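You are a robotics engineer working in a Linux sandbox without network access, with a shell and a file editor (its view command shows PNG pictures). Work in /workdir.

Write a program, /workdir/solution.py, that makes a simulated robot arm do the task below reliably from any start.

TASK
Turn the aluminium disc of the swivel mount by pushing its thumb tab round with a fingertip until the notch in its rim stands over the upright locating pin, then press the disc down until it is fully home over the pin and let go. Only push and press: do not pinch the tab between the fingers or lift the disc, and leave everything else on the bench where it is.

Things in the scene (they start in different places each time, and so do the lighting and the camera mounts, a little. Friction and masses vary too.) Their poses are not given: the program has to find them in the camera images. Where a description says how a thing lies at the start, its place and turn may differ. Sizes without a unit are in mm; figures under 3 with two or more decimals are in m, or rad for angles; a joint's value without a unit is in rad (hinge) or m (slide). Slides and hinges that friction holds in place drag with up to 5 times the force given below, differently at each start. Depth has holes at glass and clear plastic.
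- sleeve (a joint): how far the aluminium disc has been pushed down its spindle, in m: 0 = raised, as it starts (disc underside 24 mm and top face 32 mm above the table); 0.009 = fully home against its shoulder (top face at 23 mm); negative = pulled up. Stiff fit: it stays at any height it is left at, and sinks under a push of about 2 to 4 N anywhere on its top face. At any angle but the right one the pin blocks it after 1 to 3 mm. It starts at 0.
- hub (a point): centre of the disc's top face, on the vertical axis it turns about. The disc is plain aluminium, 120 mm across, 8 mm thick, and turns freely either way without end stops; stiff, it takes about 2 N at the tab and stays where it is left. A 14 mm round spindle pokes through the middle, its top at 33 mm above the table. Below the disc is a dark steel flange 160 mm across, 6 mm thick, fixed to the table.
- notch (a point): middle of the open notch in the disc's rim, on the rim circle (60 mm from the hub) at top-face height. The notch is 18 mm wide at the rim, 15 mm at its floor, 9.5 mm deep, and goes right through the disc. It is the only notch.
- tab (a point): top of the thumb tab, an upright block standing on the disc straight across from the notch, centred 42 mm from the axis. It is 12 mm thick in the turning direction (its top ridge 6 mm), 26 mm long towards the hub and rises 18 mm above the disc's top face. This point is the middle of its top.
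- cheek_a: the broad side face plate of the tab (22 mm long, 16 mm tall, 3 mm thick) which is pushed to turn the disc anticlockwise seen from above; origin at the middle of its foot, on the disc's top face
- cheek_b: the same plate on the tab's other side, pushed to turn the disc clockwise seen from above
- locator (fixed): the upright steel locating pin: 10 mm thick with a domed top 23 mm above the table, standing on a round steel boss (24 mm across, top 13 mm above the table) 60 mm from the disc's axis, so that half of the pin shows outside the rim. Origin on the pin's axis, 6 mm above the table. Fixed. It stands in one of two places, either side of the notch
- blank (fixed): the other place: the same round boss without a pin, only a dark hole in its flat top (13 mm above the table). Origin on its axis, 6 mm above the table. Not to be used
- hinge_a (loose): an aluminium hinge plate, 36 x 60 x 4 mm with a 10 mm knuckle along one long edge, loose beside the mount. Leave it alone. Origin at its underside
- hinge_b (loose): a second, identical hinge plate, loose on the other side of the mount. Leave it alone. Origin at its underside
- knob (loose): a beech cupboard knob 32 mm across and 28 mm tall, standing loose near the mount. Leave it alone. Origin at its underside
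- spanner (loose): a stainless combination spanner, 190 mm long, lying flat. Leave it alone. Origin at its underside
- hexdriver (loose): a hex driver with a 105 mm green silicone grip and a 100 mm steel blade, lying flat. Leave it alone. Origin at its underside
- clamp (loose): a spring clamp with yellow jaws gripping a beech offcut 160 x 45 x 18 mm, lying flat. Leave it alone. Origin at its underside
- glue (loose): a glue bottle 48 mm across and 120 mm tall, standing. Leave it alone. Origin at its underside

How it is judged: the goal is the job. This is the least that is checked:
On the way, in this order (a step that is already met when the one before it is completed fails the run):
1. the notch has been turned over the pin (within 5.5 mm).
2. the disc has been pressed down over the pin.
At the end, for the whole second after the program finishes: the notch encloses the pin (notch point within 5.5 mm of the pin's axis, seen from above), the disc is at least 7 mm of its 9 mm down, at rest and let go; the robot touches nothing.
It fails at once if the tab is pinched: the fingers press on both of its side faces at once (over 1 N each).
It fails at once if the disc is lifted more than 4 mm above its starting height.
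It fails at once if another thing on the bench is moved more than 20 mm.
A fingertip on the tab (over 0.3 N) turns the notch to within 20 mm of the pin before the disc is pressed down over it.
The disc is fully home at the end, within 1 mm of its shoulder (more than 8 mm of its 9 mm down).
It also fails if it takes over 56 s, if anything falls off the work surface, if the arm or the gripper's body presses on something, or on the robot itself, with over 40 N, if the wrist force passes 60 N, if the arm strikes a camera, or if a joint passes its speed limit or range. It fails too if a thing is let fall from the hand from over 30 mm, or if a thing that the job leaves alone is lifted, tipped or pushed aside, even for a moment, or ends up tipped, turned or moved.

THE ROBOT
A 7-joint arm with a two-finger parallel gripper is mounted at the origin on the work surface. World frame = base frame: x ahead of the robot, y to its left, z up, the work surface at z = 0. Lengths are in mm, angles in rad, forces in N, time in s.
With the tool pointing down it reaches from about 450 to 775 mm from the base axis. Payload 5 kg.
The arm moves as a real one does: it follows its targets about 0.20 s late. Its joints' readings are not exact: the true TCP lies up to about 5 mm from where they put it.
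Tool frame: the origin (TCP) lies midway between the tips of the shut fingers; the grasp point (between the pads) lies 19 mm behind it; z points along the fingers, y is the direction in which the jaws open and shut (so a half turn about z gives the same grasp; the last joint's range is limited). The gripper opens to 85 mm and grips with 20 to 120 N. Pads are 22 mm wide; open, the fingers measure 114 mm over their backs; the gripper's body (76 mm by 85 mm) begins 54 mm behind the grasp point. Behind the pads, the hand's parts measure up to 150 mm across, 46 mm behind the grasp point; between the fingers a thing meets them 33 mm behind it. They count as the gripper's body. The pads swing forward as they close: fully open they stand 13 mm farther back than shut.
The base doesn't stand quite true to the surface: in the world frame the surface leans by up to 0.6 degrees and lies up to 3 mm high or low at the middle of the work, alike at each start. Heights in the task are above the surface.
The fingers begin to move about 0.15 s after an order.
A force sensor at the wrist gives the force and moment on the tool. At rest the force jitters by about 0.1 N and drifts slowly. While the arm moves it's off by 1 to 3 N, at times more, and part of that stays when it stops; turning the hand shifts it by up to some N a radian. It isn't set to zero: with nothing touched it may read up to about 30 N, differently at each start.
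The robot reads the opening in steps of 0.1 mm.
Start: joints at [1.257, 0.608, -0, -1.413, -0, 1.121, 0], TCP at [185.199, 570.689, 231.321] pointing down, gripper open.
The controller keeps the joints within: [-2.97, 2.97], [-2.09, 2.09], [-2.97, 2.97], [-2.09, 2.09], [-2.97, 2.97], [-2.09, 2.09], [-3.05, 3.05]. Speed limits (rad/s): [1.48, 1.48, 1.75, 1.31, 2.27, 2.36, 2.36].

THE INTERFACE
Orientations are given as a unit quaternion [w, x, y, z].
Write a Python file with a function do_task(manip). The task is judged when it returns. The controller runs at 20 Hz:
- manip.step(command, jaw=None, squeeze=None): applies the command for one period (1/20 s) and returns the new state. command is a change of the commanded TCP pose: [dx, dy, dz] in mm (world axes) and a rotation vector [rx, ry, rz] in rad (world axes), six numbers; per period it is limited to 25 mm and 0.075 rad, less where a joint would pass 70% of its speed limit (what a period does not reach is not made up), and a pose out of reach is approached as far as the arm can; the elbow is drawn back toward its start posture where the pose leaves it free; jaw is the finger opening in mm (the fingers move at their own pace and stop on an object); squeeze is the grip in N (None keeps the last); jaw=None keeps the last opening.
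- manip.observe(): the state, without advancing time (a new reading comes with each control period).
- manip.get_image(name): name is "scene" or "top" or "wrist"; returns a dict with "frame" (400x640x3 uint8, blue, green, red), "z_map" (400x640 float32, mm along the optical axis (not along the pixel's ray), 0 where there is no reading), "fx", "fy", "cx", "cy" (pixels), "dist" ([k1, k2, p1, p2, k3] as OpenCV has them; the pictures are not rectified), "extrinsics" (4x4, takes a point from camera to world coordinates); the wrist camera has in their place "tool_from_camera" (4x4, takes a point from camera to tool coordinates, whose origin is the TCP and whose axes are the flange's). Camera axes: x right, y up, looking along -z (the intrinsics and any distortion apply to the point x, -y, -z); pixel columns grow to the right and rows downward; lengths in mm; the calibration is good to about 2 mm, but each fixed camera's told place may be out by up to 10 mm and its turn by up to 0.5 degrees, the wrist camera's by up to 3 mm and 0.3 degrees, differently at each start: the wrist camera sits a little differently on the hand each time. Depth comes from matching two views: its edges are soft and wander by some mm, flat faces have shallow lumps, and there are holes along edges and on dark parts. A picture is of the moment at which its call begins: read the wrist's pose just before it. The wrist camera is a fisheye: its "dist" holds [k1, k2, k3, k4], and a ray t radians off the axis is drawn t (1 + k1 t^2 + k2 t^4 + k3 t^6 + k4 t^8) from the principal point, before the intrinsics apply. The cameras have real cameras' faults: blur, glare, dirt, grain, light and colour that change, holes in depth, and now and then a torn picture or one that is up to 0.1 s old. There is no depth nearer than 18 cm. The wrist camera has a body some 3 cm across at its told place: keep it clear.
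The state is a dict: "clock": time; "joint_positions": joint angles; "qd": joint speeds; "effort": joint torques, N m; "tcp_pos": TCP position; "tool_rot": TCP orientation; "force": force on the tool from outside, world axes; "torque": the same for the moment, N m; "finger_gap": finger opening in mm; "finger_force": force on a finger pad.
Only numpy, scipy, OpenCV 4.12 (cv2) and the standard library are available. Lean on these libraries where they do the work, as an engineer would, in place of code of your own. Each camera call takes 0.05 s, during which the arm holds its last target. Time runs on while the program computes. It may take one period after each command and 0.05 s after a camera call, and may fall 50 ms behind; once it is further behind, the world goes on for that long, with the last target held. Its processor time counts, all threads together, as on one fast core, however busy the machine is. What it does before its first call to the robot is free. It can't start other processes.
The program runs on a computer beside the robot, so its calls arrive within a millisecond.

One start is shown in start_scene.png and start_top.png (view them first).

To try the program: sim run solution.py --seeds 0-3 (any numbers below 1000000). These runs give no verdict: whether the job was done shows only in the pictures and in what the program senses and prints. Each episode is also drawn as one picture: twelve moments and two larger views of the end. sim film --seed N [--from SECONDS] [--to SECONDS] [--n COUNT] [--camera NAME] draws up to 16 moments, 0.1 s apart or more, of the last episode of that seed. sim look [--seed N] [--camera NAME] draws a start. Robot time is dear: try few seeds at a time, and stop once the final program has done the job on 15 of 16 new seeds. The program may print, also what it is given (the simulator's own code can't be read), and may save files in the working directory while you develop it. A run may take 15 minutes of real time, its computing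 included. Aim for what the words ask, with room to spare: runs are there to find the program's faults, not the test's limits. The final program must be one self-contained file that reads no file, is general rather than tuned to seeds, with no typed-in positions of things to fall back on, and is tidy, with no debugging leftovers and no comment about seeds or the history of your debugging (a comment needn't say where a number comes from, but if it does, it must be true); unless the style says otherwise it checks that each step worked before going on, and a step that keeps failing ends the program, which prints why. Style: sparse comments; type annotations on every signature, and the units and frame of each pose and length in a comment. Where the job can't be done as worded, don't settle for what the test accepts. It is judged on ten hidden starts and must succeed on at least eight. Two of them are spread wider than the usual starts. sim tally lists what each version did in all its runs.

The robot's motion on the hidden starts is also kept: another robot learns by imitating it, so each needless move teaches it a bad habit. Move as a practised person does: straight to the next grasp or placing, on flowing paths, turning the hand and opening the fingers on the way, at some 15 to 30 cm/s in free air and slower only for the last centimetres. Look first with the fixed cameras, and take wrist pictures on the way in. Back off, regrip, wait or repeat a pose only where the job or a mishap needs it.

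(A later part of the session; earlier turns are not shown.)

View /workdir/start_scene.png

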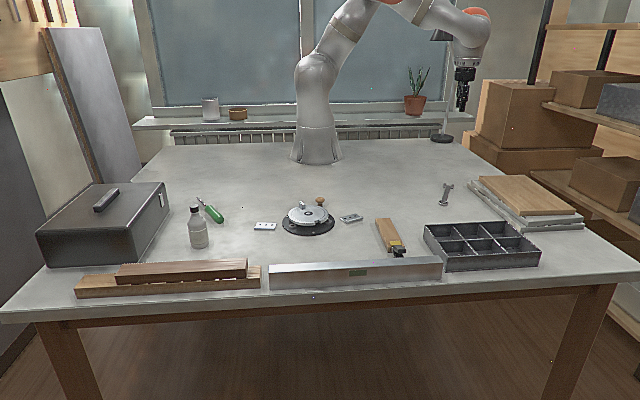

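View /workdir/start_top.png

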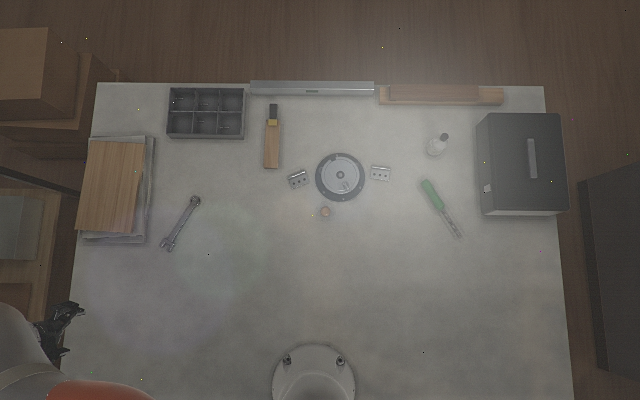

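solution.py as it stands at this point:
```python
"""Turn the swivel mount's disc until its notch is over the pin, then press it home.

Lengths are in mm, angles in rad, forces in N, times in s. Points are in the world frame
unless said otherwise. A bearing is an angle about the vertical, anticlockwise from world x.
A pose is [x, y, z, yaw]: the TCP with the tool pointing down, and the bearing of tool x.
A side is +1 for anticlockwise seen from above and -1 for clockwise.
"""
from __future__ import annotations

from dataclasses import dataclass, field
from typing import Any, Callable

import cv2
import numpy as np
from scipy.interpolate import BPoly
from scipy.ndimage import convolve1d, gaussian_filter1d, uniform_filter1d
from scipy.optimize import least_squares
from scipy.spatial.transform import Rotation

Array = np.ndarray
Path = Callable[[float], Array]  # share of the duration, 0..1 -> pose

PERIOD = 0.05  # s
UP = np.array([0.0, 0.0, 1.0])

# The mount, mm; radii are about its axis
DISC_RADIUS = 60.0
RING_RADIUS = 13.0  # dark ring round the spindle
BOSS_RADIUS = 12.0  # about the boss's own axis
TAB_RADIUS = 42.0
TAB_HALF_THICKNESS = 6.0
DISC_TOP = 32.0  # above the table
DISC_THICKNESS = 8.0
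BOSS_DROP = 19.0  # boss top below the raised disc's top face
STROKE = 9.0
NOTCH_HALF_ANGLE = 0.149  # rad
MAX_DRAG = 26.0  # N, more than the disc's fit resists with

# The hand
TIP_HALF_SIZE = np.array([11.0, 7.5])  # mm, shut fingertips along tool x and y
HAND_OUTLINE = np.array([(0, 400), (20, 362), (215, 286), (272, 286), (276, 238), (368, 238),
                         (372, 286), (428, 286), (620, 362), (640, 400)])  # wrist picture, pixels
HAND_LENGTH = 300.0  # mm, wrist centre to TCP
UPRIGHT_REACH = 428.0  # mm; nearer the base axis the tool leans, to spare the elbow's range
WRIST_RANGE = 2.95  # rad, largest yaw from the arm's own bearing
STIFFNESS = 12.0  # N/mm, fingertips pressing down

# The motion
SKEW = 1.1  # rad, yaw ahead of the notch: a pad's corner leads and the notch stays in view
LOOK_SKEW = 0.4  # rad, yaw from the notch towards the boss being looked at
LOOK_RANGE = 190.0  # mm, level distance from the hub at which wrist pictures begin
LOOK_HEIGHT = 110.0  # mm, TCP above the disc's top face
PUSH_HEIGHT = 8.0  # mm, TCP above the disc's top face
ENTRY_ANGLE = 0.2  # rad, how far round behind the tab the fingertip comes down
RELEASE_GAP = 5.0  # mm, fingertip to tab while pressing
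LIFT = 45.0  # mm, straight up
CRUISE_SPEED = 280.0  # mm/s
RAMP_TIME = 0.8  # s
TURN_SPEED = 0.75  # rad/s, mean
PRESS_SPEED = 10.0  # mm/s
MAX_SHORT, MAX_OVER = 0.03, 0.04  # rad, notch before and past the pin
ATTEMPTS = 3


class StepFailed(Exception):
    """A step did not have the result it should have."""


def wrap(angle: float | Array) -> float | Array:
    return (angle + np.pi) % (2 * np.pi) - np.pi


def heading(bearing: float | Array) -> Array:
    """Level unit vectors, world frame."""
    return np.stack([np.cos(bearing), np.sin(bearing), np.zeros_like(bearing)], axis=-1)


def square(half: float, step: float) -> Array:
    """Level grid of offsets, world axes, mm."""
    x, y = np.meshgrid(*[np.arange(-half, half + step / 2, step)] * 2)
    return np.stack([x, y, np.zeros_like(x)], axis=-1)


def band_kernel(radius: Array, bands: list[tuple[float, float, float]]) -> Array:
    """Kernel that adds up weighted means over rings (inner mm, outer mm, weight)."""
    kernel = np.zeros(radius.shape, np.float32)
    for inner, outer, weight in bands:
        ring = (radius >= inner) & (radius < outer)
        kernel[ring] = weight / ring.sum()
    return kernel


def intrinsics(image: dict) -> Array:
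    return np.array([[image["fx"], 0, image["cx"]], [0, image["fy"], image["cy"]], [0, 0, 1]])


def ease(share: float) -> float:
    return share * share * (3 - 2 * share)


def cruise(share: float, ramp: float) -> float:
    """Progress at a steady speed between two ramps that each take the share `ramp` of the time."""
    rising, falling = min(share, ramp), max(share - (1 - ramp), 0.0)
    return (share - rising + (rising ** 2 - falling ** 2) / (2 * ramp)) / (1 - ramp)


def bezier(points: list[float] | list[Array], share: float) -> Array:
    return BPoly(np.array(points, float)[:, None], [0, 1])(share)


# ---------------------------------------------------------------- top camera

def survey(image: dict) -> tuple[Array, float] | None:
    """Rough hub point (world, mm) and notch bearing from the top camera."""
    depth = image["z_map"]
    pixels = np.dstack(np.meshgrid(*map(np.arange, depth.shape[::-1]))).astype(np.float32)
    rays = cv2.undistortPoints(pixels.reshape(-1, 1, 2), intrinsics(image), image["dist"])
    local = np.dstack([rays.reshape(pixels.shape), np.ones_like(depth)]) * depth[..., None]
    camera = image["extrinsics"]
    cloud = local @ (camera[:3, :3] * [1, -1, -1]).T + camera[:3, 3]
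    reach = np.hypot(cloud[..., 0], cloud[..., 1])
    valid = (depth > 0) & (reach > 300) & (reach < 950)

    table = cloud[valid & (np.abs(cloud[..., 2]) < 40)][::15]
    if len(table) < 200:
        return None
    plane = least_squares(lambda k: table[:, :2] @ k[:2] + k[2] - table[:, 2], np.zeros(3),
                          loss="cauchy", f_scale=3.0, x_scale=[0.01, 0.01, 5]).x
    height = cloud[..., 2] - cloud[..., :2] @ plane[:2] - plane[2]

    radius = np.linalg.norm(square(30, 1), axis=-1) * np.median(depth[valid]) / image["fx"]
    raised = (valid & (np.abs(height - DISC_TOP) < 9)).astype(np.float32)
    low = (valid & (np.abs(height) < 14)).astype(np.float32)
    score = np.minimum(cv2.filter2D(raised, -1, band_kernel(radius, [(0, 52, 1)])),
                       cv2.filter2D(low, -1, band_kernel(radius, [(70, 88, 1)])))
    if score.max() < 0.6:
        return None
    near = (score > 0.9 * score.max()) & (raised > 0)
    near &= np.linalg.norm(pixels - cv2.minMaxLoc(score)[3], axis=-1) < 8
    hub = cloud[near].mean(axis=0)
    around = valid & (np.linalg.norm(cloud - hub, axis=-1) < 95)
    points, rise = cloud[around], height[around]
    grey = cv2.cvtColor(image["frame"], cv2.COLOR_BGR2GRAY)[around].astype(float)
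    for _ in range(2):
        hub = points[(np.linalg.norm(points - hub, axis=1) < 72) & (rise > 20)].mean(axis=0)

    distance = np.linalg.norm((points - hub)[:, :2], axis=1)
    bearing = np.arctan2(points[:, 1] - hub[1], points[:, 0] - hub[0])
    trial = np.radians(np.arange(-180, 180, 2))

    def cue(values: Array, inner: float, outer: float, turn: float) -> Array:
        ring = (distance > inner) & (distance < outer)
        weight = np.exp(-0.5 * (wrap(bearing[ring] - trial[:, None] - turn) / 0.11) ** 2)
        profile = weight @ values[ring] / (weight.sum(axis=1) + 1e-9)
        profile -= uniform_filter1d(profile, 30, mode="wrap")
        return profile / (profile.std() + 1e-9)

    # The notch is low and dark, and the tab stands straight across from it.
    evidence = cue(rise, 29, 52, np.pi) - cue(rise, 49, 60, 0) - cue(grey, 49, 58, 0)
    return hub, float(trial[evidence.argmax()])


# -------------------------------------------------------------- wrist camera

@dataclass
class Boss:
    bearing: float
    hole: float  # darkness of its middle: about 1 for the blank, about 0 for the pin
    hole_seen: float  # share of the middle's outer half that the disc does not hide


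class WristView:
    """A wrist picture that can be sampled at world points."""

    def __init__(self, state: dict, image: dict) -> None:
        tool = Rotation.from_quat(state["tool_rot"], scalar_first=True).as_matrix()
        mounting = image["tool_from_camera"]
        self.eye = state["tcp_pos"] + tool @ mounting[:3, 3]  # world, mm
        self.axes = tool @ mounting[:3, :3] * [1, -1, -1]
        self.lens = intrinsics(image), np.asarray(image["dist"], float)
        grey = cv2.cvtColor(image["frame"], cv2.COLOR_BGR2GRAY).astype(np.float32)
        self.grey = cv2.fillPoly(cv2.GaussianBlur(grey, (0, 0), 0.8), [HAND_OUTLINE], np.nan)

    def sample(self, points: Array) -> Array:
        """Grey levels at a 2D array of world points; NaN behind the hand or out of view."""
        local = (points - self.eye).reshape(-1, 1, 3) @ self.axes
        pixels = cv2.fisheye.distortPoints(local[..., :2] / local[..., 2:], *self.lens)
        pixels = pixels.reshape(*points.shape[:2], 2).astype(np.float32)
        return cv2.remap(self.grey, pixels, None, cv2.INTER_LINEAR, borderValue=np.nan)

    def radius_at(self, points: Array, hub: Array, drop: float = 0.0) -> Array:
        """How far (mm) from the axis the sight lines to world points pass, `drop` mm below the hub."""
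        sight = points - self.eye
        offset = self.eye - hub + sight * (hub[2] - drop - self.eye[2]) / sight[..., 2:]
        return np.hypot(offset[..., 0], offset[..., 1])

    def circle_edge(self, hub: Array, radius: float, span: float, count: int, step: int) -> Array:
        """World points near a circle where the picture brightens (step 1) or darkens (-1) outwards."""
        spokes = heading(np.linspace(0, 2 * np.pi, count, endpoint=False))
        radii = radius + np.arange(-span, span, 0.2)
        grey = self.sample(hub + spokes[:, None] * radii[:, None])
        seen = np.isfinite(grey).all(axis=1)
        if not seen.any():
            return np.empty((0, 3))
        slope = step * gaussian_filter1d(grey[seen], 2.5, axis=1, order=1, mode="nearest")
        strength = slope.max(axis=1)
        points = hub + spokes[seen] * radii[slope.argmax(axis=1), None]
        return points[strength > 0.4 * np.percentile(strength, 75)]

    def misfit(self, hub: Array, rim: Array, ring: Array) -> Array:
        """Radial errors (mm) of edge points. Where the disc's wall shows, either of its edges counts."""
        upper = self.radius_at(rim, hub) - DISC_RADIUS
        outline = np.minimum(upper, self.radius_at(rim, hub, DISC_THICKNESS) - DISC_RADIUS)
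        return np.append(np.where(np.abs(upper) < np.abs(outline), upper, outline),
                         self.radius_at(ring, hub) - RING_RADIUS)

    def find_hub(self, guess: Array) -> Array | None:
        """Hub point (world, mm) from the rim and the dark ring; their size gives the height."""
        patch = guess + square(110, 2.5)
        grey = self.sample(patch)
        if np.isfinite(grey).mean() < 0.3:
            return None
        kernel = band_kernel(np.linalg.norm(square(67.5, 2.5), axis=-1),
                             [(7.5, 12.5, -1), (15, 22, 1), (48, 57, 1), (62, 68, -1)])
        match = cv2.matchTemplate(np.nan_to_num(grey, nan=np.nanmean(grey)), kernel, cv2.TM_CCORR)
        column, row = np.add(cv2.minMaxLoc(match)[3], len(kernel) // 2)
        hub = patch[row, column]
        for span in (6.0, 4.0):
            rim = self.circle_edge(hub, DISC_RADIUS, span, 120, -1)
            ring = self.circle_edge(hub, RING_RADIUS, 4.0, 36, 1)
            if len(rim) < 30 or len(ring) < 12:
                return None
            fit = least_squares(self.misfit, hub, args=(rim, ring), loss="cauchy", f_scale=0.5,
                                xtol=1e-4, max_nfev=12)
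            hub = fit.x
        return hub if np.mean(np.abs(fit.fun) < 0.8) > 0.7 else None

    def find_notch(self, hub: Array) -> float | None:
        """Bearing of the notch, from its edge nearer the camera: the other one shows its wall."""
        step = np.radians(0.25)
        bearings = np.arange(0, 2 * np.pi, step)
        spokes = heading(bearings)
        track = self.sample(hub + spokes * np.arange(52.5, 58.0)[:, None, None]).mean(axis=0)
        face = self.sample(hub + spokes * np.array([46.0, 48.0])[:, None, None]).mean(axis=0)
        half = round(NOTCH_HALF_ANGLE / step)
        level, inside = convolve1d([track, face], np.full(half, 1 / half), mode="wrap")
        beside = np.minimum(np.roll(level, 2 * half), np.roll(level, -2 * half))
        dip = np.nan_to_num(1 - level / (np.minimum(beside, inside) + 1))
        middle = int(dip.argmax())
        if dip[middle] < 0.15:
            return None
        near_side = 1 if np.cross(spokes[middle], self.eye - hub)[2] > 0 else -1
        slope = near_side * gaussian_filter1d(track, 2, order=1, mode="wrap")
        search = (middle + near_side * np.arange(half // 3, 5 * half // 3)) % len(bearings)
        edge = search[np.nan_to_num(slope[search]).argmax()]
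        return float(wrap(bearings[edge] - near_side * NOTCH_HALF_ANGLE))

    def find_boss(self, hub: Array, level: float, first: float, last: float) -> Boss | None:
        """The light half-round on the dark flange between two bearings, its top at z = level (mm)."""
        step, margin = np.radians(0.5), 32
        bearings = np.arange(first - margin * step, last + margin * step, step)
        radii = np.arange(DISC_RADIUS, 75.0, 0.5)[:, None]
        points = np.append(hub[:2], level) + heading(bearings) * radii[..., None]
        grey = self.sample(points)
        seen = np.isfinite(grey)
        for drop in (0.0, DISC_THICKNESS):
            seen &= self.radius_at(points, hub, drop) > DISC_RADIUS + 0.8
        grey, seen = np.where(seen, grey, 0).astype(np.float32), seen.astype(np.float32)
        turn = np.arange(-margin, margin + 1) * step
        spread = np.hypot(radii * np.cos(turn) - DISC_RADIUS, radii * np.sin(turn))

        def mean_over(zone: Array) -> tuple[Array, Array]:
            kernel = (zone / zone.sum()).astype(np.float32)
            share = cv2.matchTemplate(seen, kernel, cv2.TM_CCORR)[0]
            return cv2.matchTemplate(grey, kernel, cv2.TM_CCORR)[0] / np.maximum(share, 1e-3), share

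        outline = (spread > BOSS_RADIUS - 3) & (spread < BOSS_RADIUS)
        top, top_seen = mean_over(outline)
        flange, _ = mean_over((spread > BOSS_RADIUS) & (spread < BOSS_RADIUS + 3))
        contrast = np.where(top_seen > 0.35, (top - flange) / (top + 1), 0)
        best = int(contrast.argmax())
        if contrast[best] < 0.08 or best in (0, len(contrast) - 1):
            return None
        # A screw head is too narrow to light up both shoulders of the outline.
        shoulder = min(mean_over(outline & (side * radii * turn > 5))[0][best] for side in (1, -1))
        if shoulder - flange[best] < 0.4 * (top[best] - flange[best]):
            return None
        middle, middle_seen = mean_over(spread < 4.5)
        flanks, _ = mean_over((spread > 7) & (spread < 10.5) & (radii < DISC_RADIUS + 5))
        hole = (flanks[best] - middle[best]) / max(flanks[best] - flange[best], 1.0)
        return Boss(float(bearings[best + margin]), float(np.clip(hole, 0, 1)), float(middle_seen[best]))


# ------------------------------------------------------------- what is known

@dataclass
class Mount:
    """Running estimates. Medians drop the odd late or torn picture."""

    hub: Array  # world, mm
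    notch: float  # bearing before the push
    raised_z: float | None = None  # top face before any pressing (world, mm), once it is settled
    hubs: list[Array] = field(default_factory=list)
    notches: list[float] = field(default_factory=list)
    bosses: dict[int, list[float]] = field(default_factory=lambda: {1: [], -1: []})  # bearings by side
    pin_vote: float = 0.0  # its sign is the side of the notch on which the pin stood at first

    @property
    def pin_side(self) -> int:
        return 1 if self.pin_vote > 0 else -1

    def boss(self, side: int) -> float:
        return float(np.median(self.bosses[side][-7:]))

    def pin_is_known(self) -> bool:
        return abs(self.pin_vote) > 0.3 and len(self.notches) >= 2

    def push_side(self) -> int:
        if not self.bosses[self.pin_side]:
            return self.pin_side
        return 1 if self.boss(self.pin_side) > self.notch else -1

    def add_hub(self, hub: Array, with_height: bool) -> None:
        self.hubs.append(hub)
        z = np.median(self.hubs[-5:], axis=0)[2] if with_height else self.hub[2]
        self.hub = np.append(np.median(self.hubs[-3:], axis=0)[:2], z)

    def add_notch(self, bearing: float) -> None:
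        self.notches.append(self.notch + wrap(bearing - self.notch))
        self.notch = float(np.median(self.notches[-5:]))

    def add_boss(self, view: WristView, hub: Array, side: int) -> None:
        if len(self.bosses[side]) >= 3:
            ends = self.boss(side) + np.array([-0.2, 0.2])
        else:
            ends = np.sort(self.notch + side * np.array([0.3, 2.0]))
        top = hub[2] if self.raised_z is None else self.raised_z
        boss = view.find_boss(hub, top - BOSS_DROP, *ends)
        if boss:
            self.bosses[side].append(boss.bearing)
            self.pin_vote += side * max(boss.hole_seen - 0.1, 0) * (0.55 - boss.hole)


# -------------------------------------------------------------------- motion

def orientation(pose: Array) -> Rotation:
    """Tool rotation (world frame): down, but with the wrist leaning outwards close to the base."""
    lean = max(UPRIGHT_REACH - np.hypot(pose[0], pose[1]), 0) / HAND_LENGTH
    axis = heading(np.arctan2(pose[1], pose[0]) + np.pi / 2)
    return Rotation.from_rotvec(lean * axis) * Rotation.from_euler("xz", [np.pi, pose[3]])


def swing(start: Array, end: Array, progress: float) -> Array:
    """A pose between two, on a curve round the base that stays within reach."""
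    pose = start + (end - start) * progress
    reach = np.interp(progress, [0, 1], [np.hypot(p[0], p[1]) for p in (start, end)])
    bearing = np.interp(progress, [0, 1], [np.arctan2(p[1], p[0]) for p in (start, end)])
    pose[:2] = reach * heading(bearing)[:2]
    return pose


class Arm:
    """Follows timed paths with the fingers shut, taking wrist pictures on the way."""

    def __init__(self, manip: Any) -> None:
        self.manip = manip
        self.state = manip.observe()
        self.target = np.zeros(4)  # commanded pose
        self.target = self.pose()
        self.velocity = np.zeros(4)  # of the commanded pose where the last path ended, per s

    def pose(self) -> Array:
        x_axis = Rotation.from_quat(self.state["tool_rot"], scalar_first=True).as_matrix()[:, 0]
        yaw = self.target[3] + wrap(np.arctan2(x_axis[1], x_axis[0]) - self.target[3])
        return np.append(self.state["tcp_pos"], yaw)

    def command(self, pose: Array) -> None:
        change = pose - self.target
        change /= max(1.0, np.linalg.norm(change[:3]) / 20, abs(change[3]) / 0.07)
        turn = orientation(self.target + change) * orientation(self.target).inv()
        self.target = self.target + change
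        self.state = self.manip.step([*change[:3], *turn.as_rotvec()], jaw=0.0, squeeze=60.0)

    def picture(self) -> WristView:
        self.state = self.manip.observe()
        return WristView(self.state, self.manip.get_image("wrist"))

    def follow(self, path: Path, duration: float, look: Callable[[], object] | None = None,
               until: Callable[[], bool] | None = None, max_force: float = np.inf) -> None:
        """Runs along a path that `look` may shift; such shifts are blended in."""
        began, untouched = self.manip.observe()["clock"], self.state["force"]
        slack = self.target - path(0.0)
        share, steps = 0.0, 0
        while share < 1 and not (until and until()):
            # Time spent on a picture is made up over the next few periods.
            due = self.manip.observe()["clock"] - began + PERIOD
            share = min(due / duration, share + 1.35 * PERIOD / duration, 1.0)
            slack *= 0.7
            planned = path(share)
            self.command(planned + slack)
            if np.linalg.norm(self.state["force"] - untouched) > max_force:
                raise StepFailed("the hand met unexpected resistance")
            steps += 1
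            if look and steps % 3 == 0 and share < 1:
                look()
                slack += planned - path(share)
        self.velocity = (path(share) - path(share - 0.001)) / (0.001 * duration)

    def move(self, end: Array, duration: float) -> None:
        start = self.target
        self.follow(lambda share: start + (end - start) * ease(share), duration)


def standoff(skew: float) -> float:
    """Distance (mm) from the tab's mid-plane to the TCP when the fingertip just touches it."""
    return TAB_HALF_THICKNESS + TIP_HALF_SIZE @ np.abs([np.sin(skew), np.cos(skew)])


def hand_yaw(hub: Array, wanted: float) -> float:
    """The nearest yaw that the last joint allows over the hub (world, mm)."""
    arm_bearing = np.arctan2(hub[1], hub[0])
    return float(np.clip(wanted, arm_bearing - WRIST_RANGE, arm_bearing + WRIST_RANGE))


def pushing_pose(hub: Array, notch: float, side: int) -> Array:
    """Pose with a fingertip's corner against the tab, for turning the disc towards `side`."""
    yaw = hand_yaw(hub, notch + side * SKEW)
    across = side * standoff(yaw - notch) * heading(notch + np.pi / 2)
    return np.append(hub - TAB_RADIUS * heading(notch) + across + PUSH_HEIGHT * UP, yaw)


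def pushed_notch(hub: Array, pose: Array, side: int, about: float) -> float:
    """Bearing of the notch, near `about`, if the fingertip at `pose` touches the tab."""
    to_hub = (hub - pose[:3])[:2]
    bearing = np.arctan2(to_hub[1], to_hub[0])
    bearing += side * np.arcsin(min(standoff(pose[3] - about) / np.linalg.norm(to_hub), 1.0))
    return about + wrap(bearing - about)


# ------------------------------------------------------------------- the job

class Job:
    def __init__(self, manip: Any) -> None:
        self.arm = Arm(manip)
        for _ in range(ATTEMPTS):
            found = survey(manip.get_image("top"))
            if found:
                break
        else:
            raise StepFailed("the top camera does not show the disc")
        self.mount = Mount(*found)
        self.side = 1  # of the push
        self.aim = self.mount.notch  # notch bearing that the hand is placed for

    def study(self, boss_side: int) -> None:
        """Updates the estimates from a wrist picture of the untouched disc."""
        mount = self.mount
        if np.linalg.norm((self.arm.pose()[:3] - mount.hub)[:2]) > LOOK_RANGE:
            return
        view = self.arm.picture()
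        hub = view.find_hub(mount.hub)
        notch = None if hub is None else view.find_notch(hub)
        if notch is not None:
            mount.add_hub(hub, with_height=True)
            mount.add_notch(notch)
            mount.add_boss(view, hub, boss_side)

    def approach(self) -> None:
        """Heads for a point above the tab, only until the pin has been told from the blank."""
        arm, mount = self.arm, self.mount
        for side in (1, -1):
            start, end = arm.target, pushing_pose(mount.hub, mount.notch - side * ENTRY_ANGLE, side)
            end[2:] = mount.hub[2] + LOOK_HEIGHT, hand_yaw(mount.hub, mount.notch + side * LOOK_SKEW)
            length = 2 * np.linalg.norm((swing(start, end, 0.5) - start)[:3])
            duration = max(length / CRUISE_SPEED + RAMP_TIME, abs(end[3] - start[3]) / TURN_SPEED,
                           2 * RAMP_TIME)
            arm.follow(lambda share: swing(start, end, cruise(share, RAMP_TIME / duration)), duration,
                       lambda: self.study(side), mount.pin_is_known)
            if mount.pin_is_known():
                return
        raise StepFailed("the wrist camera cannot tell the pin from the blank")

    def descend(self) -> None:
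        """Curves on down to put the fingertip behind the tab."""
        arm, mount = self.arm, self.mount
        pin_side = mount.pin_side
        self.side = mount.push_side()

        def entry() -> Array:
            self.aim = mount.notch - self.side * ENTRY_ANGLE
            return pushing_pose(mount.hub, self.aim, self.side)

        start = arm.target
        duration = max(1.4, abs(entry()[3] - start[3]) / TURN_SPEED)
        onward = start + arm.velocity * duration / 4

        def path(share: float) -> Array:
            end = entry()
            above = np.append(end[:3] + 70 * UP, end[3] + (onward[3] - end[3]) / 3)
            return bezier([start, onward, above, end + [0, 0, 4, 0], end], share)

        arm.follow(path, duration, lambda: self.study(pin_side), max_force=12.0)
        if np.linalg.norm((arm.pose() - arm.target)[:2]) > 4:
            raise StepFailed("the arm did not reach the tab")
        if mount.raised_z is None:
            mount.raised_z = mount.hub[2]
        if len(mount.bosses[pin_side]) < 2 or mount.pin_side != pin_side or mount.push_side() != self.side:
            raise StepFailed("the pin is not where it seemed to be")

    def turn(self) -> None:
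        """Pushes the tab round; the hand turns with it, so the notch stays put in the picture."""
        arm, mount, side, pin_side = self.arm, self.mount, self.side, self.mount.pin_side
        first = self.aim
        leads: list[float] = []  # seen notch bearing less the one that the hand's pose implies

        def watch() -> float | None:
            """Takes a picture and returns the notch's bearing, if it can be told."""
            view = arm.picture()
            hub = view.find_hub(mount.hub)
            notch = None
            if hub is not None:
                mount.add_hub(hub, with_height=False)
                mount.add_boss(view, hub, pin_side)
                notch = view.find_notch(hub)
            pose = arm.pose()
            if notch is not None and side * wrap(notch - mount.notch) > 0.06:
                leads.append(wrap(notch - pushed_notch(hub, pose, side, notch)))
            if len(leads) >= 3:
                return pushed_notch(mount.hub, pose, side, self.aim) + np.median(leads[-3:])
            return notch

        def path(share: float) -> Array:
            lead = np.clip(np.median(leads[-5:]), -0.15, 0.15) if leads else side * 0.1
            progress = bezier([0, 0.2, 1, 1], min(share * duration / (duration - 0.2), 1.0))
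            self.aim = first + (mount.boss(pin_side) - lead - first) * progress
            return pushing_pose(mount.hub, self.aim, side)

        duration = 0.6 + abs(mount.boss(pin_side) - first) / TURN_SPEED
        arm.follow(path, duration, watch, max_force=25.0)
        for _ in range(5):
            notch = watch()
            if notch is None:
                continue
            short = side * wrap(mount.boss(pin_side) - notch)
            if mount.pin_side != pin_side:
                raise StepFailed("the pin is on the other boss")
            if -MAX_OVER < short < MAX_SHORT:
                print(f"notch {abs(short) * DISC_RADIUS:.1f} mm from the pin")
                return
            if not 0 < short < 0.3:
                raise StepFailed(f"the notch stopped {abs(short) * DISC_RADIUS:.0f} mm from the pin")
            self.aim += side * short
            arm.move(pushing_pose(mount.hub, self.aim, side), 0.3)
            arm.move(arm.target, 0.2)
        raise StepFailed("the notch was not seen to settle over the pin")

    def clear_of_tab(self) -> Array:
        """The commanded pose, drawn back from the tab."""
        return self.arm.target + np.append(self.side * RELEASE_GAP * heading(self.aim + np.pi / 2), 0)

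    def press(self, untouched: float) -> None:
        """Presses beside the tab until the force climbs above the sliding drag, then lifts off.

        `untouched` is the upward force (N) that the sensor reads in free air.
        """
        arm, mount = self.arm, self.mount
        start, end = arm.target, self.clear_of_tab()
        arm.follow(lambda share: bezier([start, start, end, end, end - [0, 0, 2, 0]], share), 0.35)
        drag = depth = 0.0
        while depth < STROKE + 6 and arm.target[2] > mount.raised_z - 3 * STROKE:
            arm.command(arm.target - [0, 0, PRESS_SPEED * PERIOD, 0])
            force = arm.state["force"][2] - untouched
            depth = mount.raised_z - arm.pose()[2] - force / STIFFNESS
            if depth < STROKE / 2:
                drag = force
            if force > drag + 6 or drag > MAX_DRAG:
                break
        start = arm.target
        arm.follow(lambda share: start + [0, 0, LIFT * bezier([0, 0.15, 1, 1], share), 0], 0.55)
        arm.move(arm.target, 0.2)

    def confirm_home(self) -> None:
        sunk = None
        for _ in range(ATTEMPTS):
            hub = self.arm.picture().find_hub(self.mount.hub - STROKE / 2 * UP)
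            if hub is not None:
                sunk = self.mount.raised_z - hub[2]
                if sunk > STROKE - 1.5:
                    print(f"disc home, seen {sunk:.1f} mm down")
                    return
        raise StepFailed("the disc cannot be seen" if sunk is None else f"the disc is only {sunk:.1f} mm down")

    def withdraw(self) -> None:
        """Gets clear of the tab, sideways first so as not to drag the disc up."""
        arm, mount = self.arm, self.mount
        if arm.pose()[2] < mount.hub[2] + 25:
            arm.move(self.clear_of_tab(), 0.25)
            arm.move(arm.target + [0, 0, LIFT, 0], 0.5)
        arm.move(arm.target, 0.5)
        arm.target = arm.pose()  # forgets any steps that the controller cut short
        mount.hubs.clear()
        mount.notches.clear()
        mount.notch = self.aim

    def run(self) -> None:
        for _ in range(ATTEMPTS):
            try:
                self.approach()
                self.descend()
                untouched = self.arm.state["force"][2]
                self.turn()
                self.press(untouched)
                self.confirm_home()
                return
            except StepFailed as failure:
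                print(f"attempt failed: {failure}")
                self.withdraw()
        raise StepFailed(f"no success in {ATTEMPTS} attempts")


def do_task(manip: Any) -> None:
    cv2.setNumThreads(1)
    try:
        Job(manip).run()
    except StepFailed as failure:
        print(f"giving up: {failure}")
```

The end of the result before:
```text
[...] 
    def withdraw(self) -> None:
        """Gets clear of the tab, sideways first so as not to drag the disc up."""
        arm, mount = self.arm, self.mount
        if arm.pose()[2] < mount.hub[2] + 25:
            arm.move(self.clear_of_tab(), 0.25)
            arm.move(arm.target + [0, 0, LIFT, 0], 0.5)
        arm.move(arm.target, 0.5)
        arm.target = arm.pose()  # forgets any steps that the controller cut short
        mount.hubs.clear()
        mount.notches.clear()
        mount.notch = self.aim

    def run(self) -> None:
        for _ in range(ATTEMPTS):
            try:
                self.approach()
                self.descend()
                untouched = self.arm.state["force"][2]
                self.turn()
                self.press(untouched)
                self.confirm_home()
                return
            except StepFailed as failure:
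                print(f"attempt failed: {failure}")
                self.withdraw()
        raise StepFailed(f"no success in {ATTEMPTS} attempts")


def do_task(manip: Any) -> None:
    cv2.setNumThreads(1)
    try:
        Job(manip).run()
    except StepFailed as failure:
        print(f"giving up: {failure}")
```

```bash
cd /workdir; python3 - <<'E'
s=open('solution.py').read()
def rep(a,b):
    global s
    assert s.count(a)==1,a
    s=s.replace(a,b)
rep("Radial errors (mm) of edge points. Where the disc's wall shows, either of its edges counts.","Radial errors (mm) of world edge points; where the wall shows, either edge counts.")
rep('''        hole = (flanks[best] - middle[best]) / max(flanks[best] - flange[best], 1.0)
        return Boss(float(bearings[best + margin]), float(np.clip(hole, 0, 1)), float(middle_seen[best]))''','''        hole = np.clip((flanks[best] - middle[best]) / max(flanks[best] - flange[best], 1.0), 0, 1)
        return Boss(float(bearings[best + margin]), float(hole), float(middle_seen[best]))''')
rep('''        if len(mount.bosses[pin_side]) < 2 or mount.pin_side != pin_side or mount.push_side() != self.side:''','''        if len(mount.bosses[pin_side]) < 2 or (mount.pin_side, mount.push_side()) != (pin_side, self.side):'''.replace(" or (mount.pin_side, mount.push_side()) != (pin_side, self.side):",''':
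            raise StepFailed("the pin was not seen on the way down")
        if mount.pin_side != pin_side or mount.push_side() != self.side:'''))
rep('''        raise StepFailed("the disc cannot be seen" if sunk is None else f"the disc is only {sunk:.1f} mm down")''','''        if sunk is None:
            raise StepFailed("the disc cannot be seen after the press")
        raise StepFailed(f"the disc is only {sunk:.1f} mm down")''')
rep("    hubs: list[Array] = field(default_factory=list)\n","    hubs: list[Array] = field(default_factory=list)  # world, mm\n")
open('solution.py','w').write(s)
E
sim run solution.py --seeds 100-103; sim run solution.py --seeds 104-107
```

```text
seed 100: ran (12.17 s, 0.07 s of it while the program computed)
  peaks (forces smoothed over 0.04 s; joint_speed as a share of its limit): {'wrist_N': 20.66, 'joint_speed': 0.43}
  printed:
    notch 0.5 mm from the pin
    disc home, seen 9.4 mm down
seed 101: ran (11.59 s, 0.09 s of it while the program computed)
  peaks (forces smoothed over 0.04 s; joint_speed as a share of its limit): {'wrist_N': 21.77, 'joint_speed': 0.38}
  printed:
    notch 1.0 mm from the pin
    disc home, seen 9.2 mm down
seed 102: ran (10.86 s, 0.06 s of it while the program computed)
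  peaks (forces smoothed over 0.04 s; joint_speed as a share of its limit): {'wrist_N': 19.07, 'joint_speed': 0.44}
  printed:
    notch 0.0 mm from the pin
    disc home, seen 9.3 mm down
seed 103: ran (11.26 s, 0.06 s of it while the program computed)
  peaks (forces smoothed over 0.04 s; joint_speed as a share of its limit): {'wrist_N': 22.9, 'joint_speed': 0.34}
  printed:
    notch 0.2 mm from the pin
    disc home, seen 9.2 mm down
seed 100 drawn, picture: /workdir/pics/film_36_100.png
seed 101 drawn, picture: /workdir/pics/film_36_101.png
seed 102 drawn, picture: /workdir/pics/film_36_102.png
seed 103 drawn, picture: /workdir/pics/film_36_103.png
4 run
seed 104: ran (10.65 s)
  peaks (forces smoothed over 0.04 s; joint_speed as a share of its limit): {'wrist_N': 17.9, 'joint_speed': 0.35}
  printed:
    notch 0.9 mm from the pin
    disc home, seen 8.7 mm down
seed 105: ran (10.95 s)
  peaks (forces smoothed over 0.04 s; joint_speed as a share of its limit): {'wrist_N': 21.63, 'joint_speed': 0.4}
  printed:
    notch 1.2 mm from the pin
    disc home, seen 9.4 mm down
seed 106: ran (11.9 s, 0.05 s of it while the program computed)
  peaks (forces smoothed over 0.04 s; joint_speed as a share of its limit): {'wrist_N': 18.53, 'joint_speed': 0.38}
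  printed:
    notch 0.2 mm from the pin
    disc home, seen 8.8 mm down
seed 107: ran (11.25 s)
  peaks (forces smoothed over 0.04 s; joint_speed as a share of its limit): {'wrist_N': 18.12, 'joint_speed': 0.42}
  printed:
    notch 0.9 mm from the pin
    disc home, seen 9.1 mm down
seed 104 drawn, picture: /workdir/pics/film_40_104.png
seed 105 drawn, picture: /workdir/pics/film_40_105.png
seed 106 drawn, picture: /workdir/pics/film_40_106.png
seed 107 drawn, picture: /workdir/pics/film_40_107.png
4 run
```

```bash
cd /workdir; sim run solution.py --seeds 108-111; sim run solution.py --seeds 112-115
python3 - <<'E'
import cv2,glob,numpy as np
T=[]
for s in range(100,116):
    im=cv2.imread(glob.glob(f'pics/film_*_{s}.png')[0]);t=cv2.resize(im[675:,:600],(480,360),interpolation=cv2.INTER_AREA);cv2.putText(t,str(s),(400,25),0,.8,(0,255,255),2);T.append(t)
cv2.imwrite('a.png',np.vstack([np.hstack(T[i:i+4]) for i in range(0,16,4)]))
E
```

View /workdir/a.png

```text
seed 108: ran (11.25 s, 0.05 s of it while the program computed)
  peaks (forces smoothed over 0.04 s; joint_speed as a share of its limit): {'wrist_N': 22.08, 'joint_speed': 0.39}
  printed:
    notch 1.0 mm from the pin
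    disc home, seen 9.4 mm down
seed 109: ran (10.95 s, 0.05 s of it while the program computed)
  peaks (forces smoothed over 0.04 s; joint_speed as a share of its limit): {'wrist_N': 20.88, 'joint_speed': 0.35}
  printed:
    notch 0.7 mm from the pin
    disc home, seen 8.6 mm down
seed 110: ran (11.36 s, 0.06 s of it while the program computed)
  peaks (forces smoothed over 0.04 s; joint_speed as a share of its limit): {'wrist_N': 21.79, 'joint_speed': 0.41}
  printed:
    notch 0.8 mm from the pin
    disc home, seen 9.6 mm down
seed 111: ran (11.9 s)
  peaks (forces smoothed over 0.04 s; joint_speed as a share of its limit): {'wrist_N': 23.88, 'joint_speed': 0.36}
  printed:
    notch 0.1 mm from the pin
    disc home, seen 9.1 mm down
seed 108 drawn, picture: /workdir/pics/film_44_108.png
seed 109 drawn, picture: /workdir/pics/film_44_109.png
seed 110 drawn, picture: /workdir/pics/film_44_110.png
seed 111 drawn, picture: /workdir/pics/film_44_111.png
4 run
seed 112: ran (10.65 s, 0.05 s of it while the program computed)
  peaks (forces smoothed over 0.04 s; joint_speed as a share of its limit): {'wrist_N': 23.88, 'joint_speed': 0.36}
  printed:
    notch 0.4 mm from the pin
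    disc home, seen 9.0 mm down
seed 113: ran (11.55 s)
  peaks (forces smoothed over 0.04 s; joint_speed as a share of its limit): {'wrist_N': 18.6, 'joint_speed': 0.43}
  printed:
    notch 0.5 mm from the pin
    disc home, seen 9.5 mm down
seed 114: ran (11.81 s, 0.06 s of it while the program computed)
  peaks (forces smoothed over 0.04 s; joint_speed as a share of its limit): {'wrist_N': 23.39, 'joint_speed': 0.37}
  printed:
    notch 0.3 mm from the pin
    disc home, seen 9.0 mm down
seed 115: ran (10.66 s, 0.06 s of it while the program computed)
  peaks (forces smoothed over 0.04 s; joint_speed as a share of its limit): {'wrist_N': 23.77, 'joint_speed': 0.42}
  printed:
    notch 0.4 mm from the pin
    disc home, seen 9.5 mm down
seed 112 drawn, picture: /workdir/pics/film_48_112.png
seed 113 drawn, picture: /workdir/pics/film_48_113.png
seed 114 drawn, picture: /workdir/pics/film_48_114.png
seed 115 drawn, picture: /workdir/pics/film_48_115.png
4 run
```

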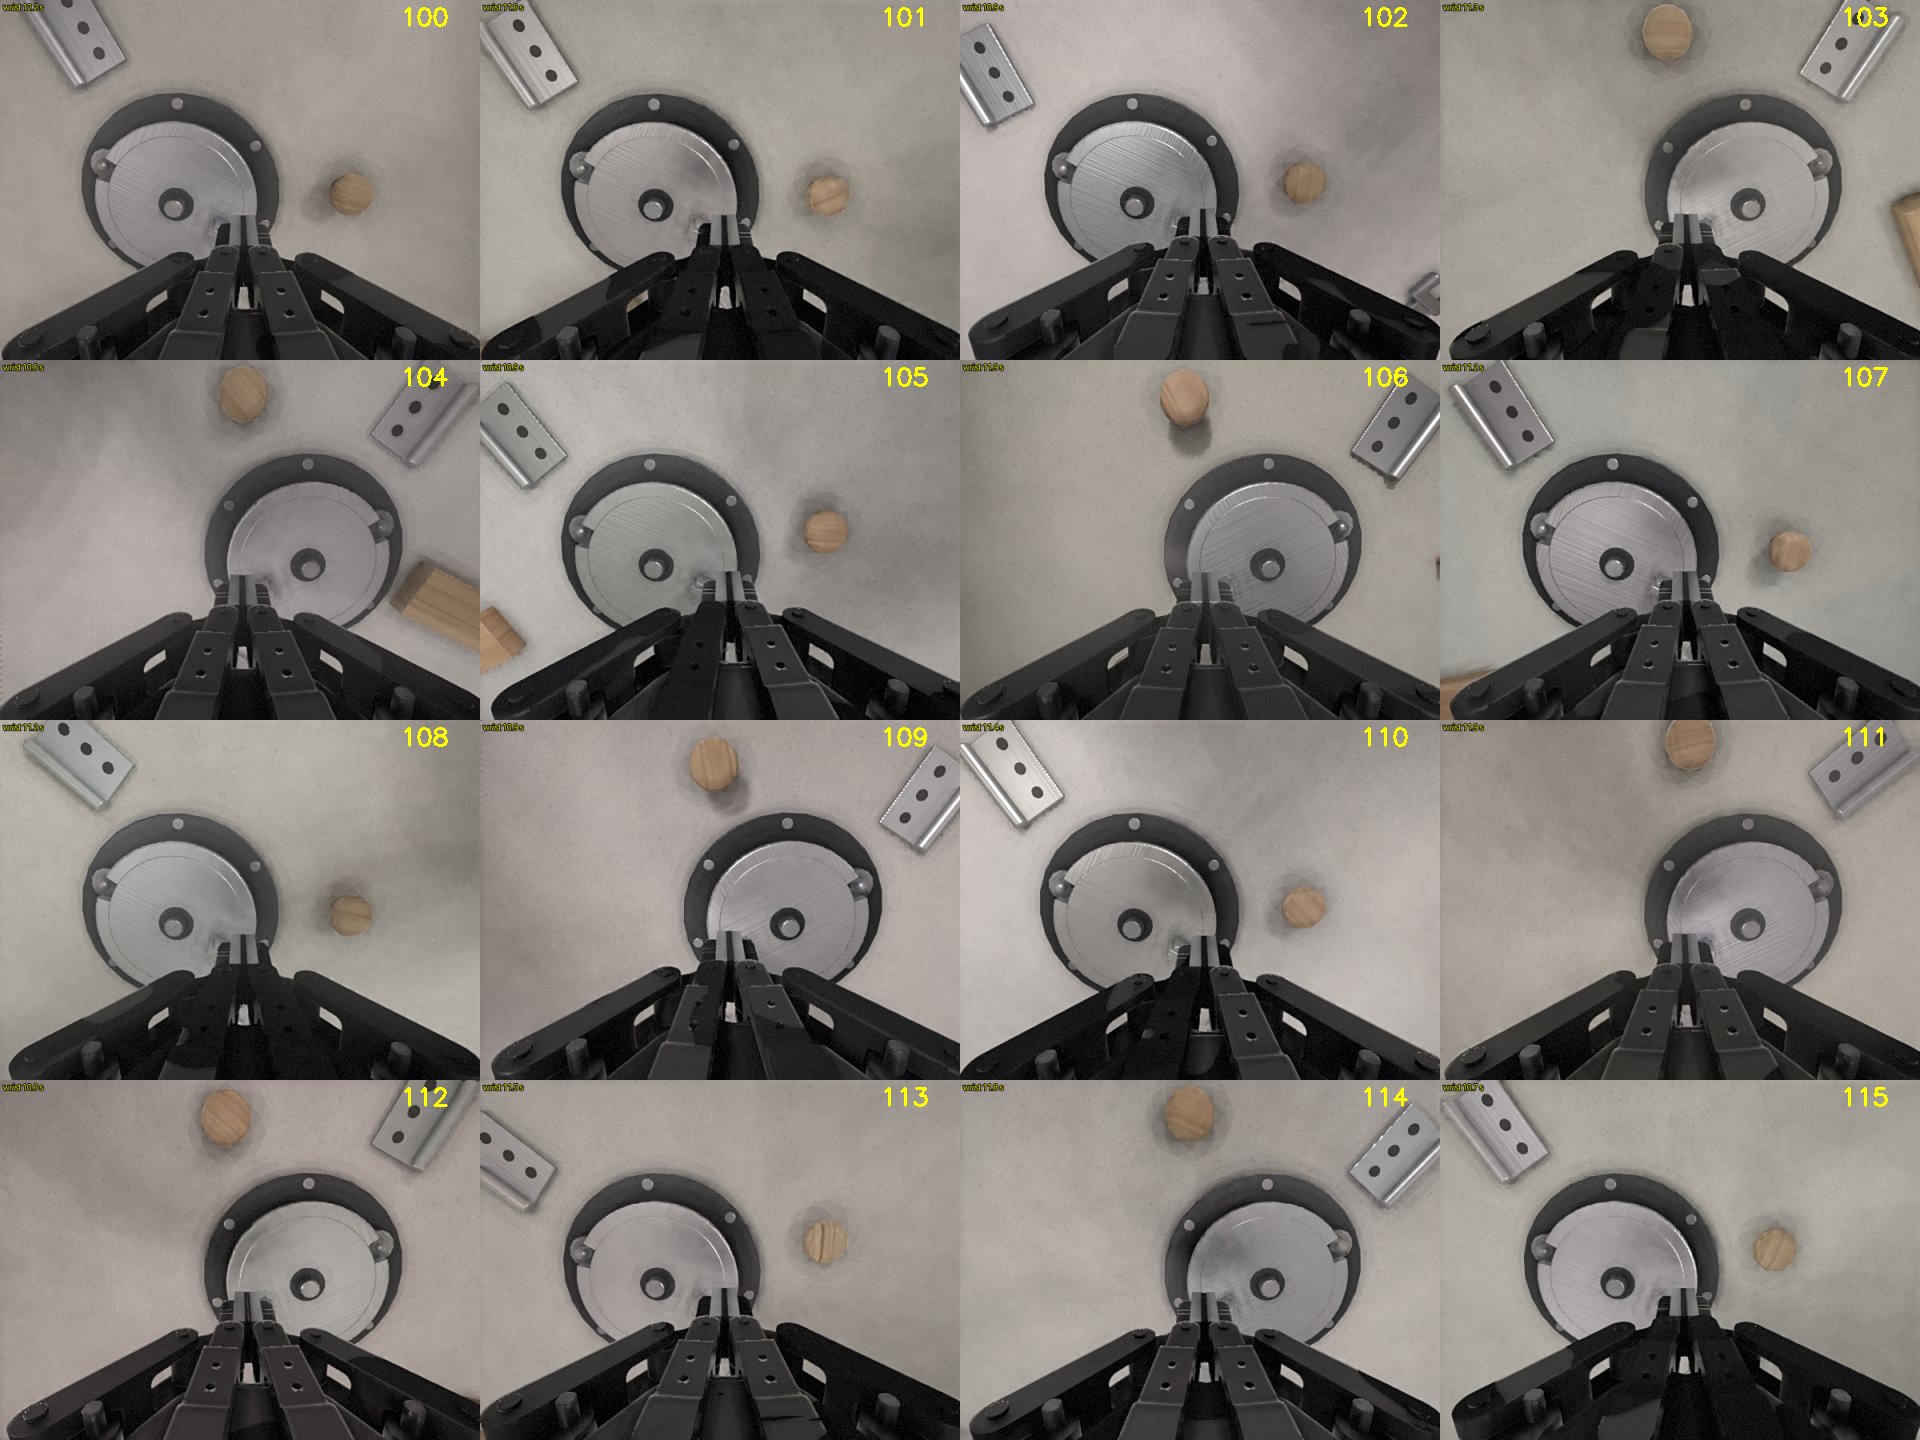

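```bash
cd /workdir; python3 - <<'E'
import cv2,glob,numpy as np
T=[]
for s in range(100,116):
    im=cv2.imread(glob.glob(f'pics/film_*_{s}.png')[0])
    t=cv2.resize(np.vstack([im[85:160,30:280],im[535:610,930:1180]]),None,fx=2,fy=2,interpolation=cv2.INTER_CUBIC);cv2.putText(t,str(s),(0,20),0,.7,(0,255,255),2);T.append(cv2.copyMakeBorder(t,0,8,0,4,0))
cv2.imwrite('a.png',np.vstack([np.hstack(T[i:i+4]) for i in range(0,16,4)]))
E
sim tally | tail -25; grep -n "DBG\|seed\|open(" solution.py
```

View /workdir/a.png

```text
version 1, probe0.py: 4 runs, on seeds 0-3; peak wrist force 0 N, highest fall 0 mm, largest shift of a thing to be left alone 0 mm
version 2, probe1.py: 4 runs, on seeds 0-3; peak wrist force 1 N, highest fall 0 mm, largest shift of a thing to be left alone 0 mm
version 3, dev.py: 2 runs, on seeds 1-2; peak wrist force 31 N, highest fall 0 mm, largest shift of a thing to be left alone 0 mm
version 4, dev.py: 5 runs, on seeds 0,3-6; peak wrist force 25 N, highest fall 0 mm, largest shift of a thing to be left alone 0 mm
version 5, dev.py: 2 runs, on seeds 4,6; peak wrist force 22 N, highest fall 0 mm, largest shift of a thing to be left alone 0 mm
version 6, dev.py: 5 runs, on seeds 4-8; peak wrist force 21 N, highest fall 0 mm, largest shift of a thing to be left alone 0 mm
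version 7, probe2.py: 1 runs, on seeds 6; peak wrist force 4 N, highest fall 0 mm, largest shift of a thing to be left alone 0 mm
version 8, dev.py: 5 runs, on seeds 2,6-7,9-10; peak wrist force 23 N, highest fall 0 mm, largest shift of a thing to be left alone 0 mm
version 9, f1.py: 2 runs, on seeds 2,9; peak wrist force 27 N, highest fall 0 mm, largest shift of a thing to be left alone 0 mm
version 10, f2.py: 1 runs, on seeds 7; peak wrist force 17 N, highest fall 0 mm, largest shift of a thing to be left alone 0 mm
version 11, f3.py: 1 runs, on seeds 10; peak wrist force 17 N, highest fall 0 mm, largest shift of a thing to be left alone 0 mm
version 12, solution.py as it stands: 16 runs, on seeds 100-115; peak wrist force 24 N, highest fall 0 mm, largest shift of a thing to be left alone 0 mm
```

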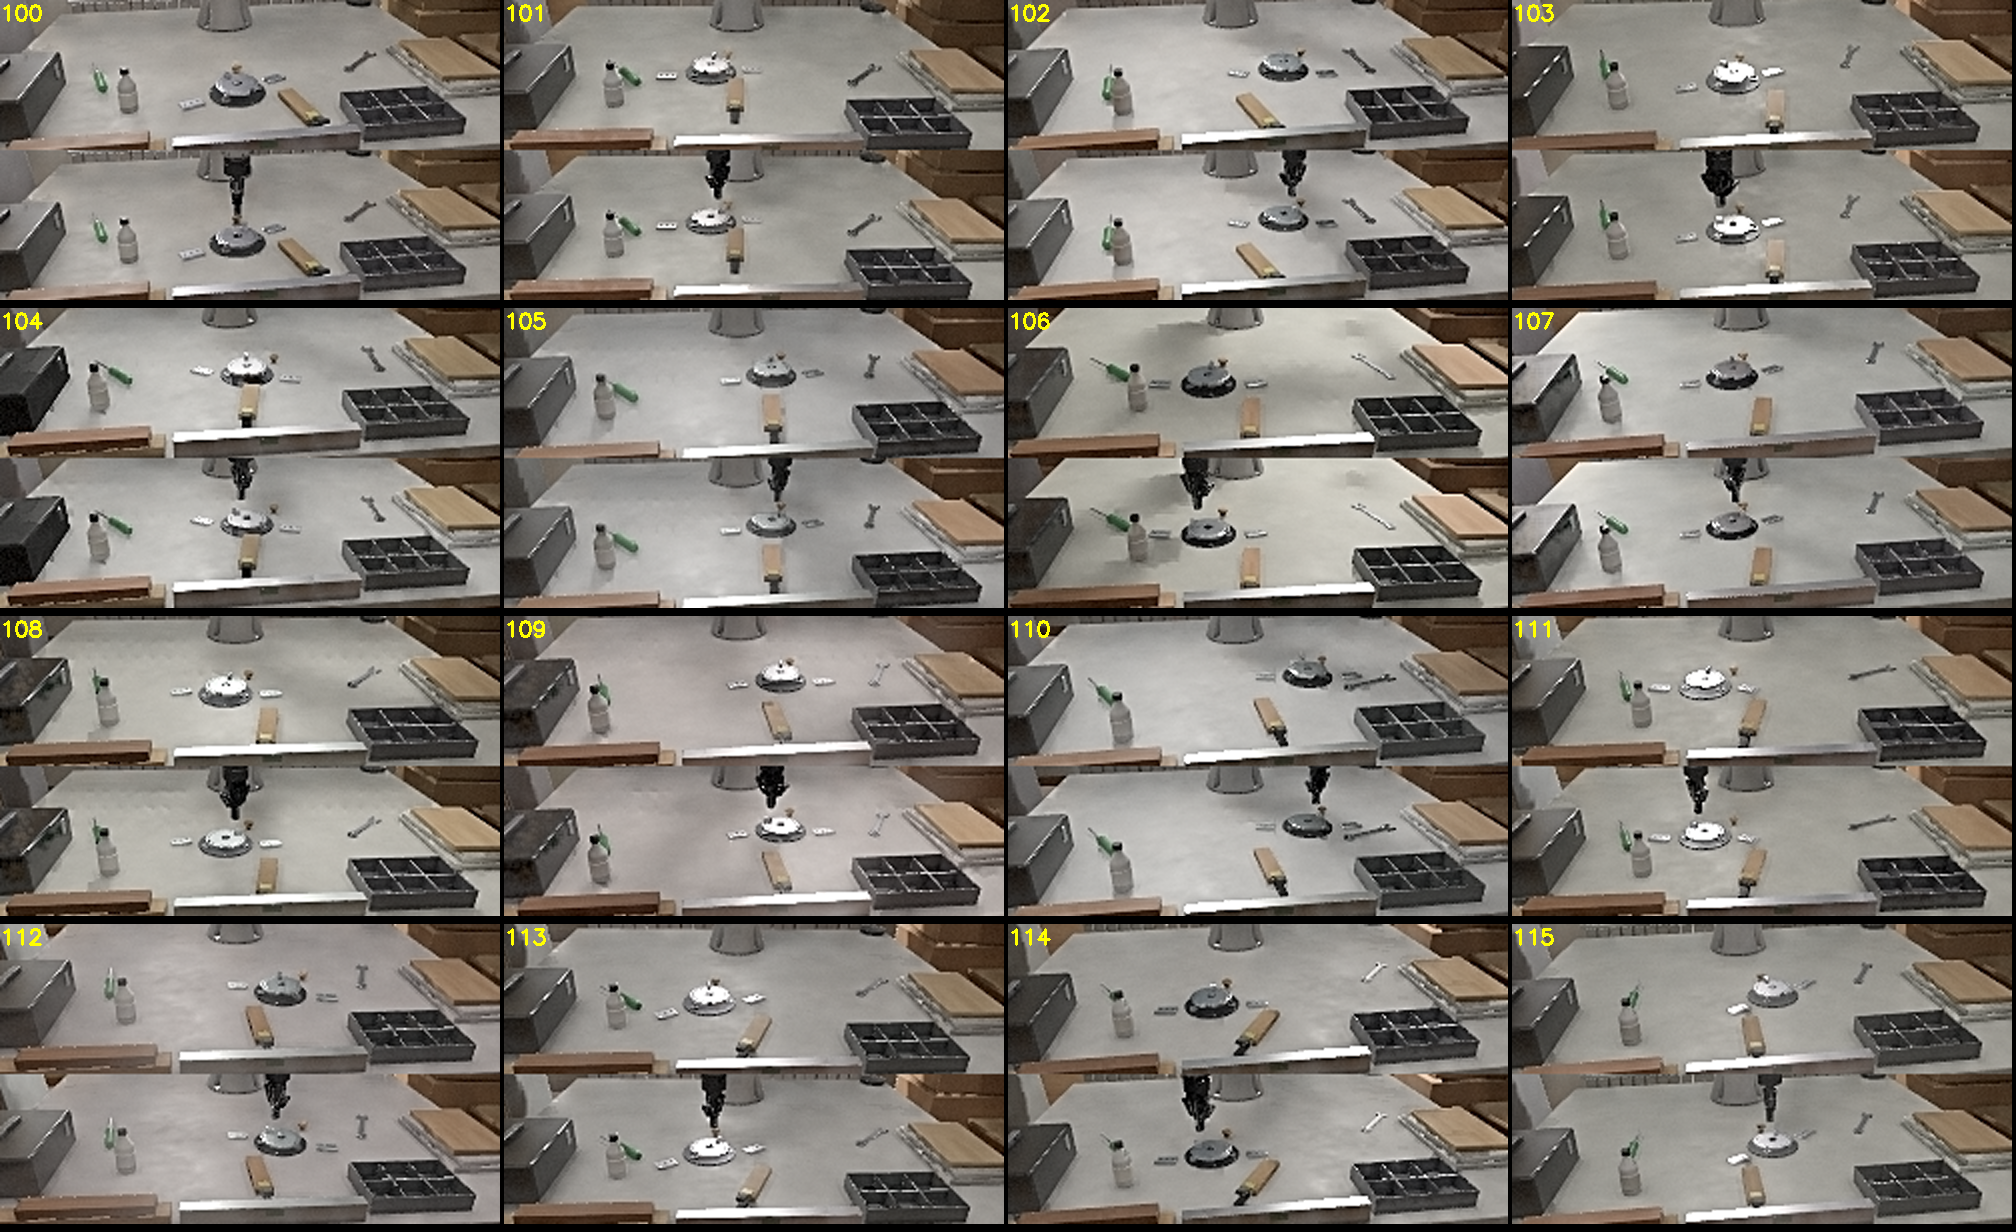

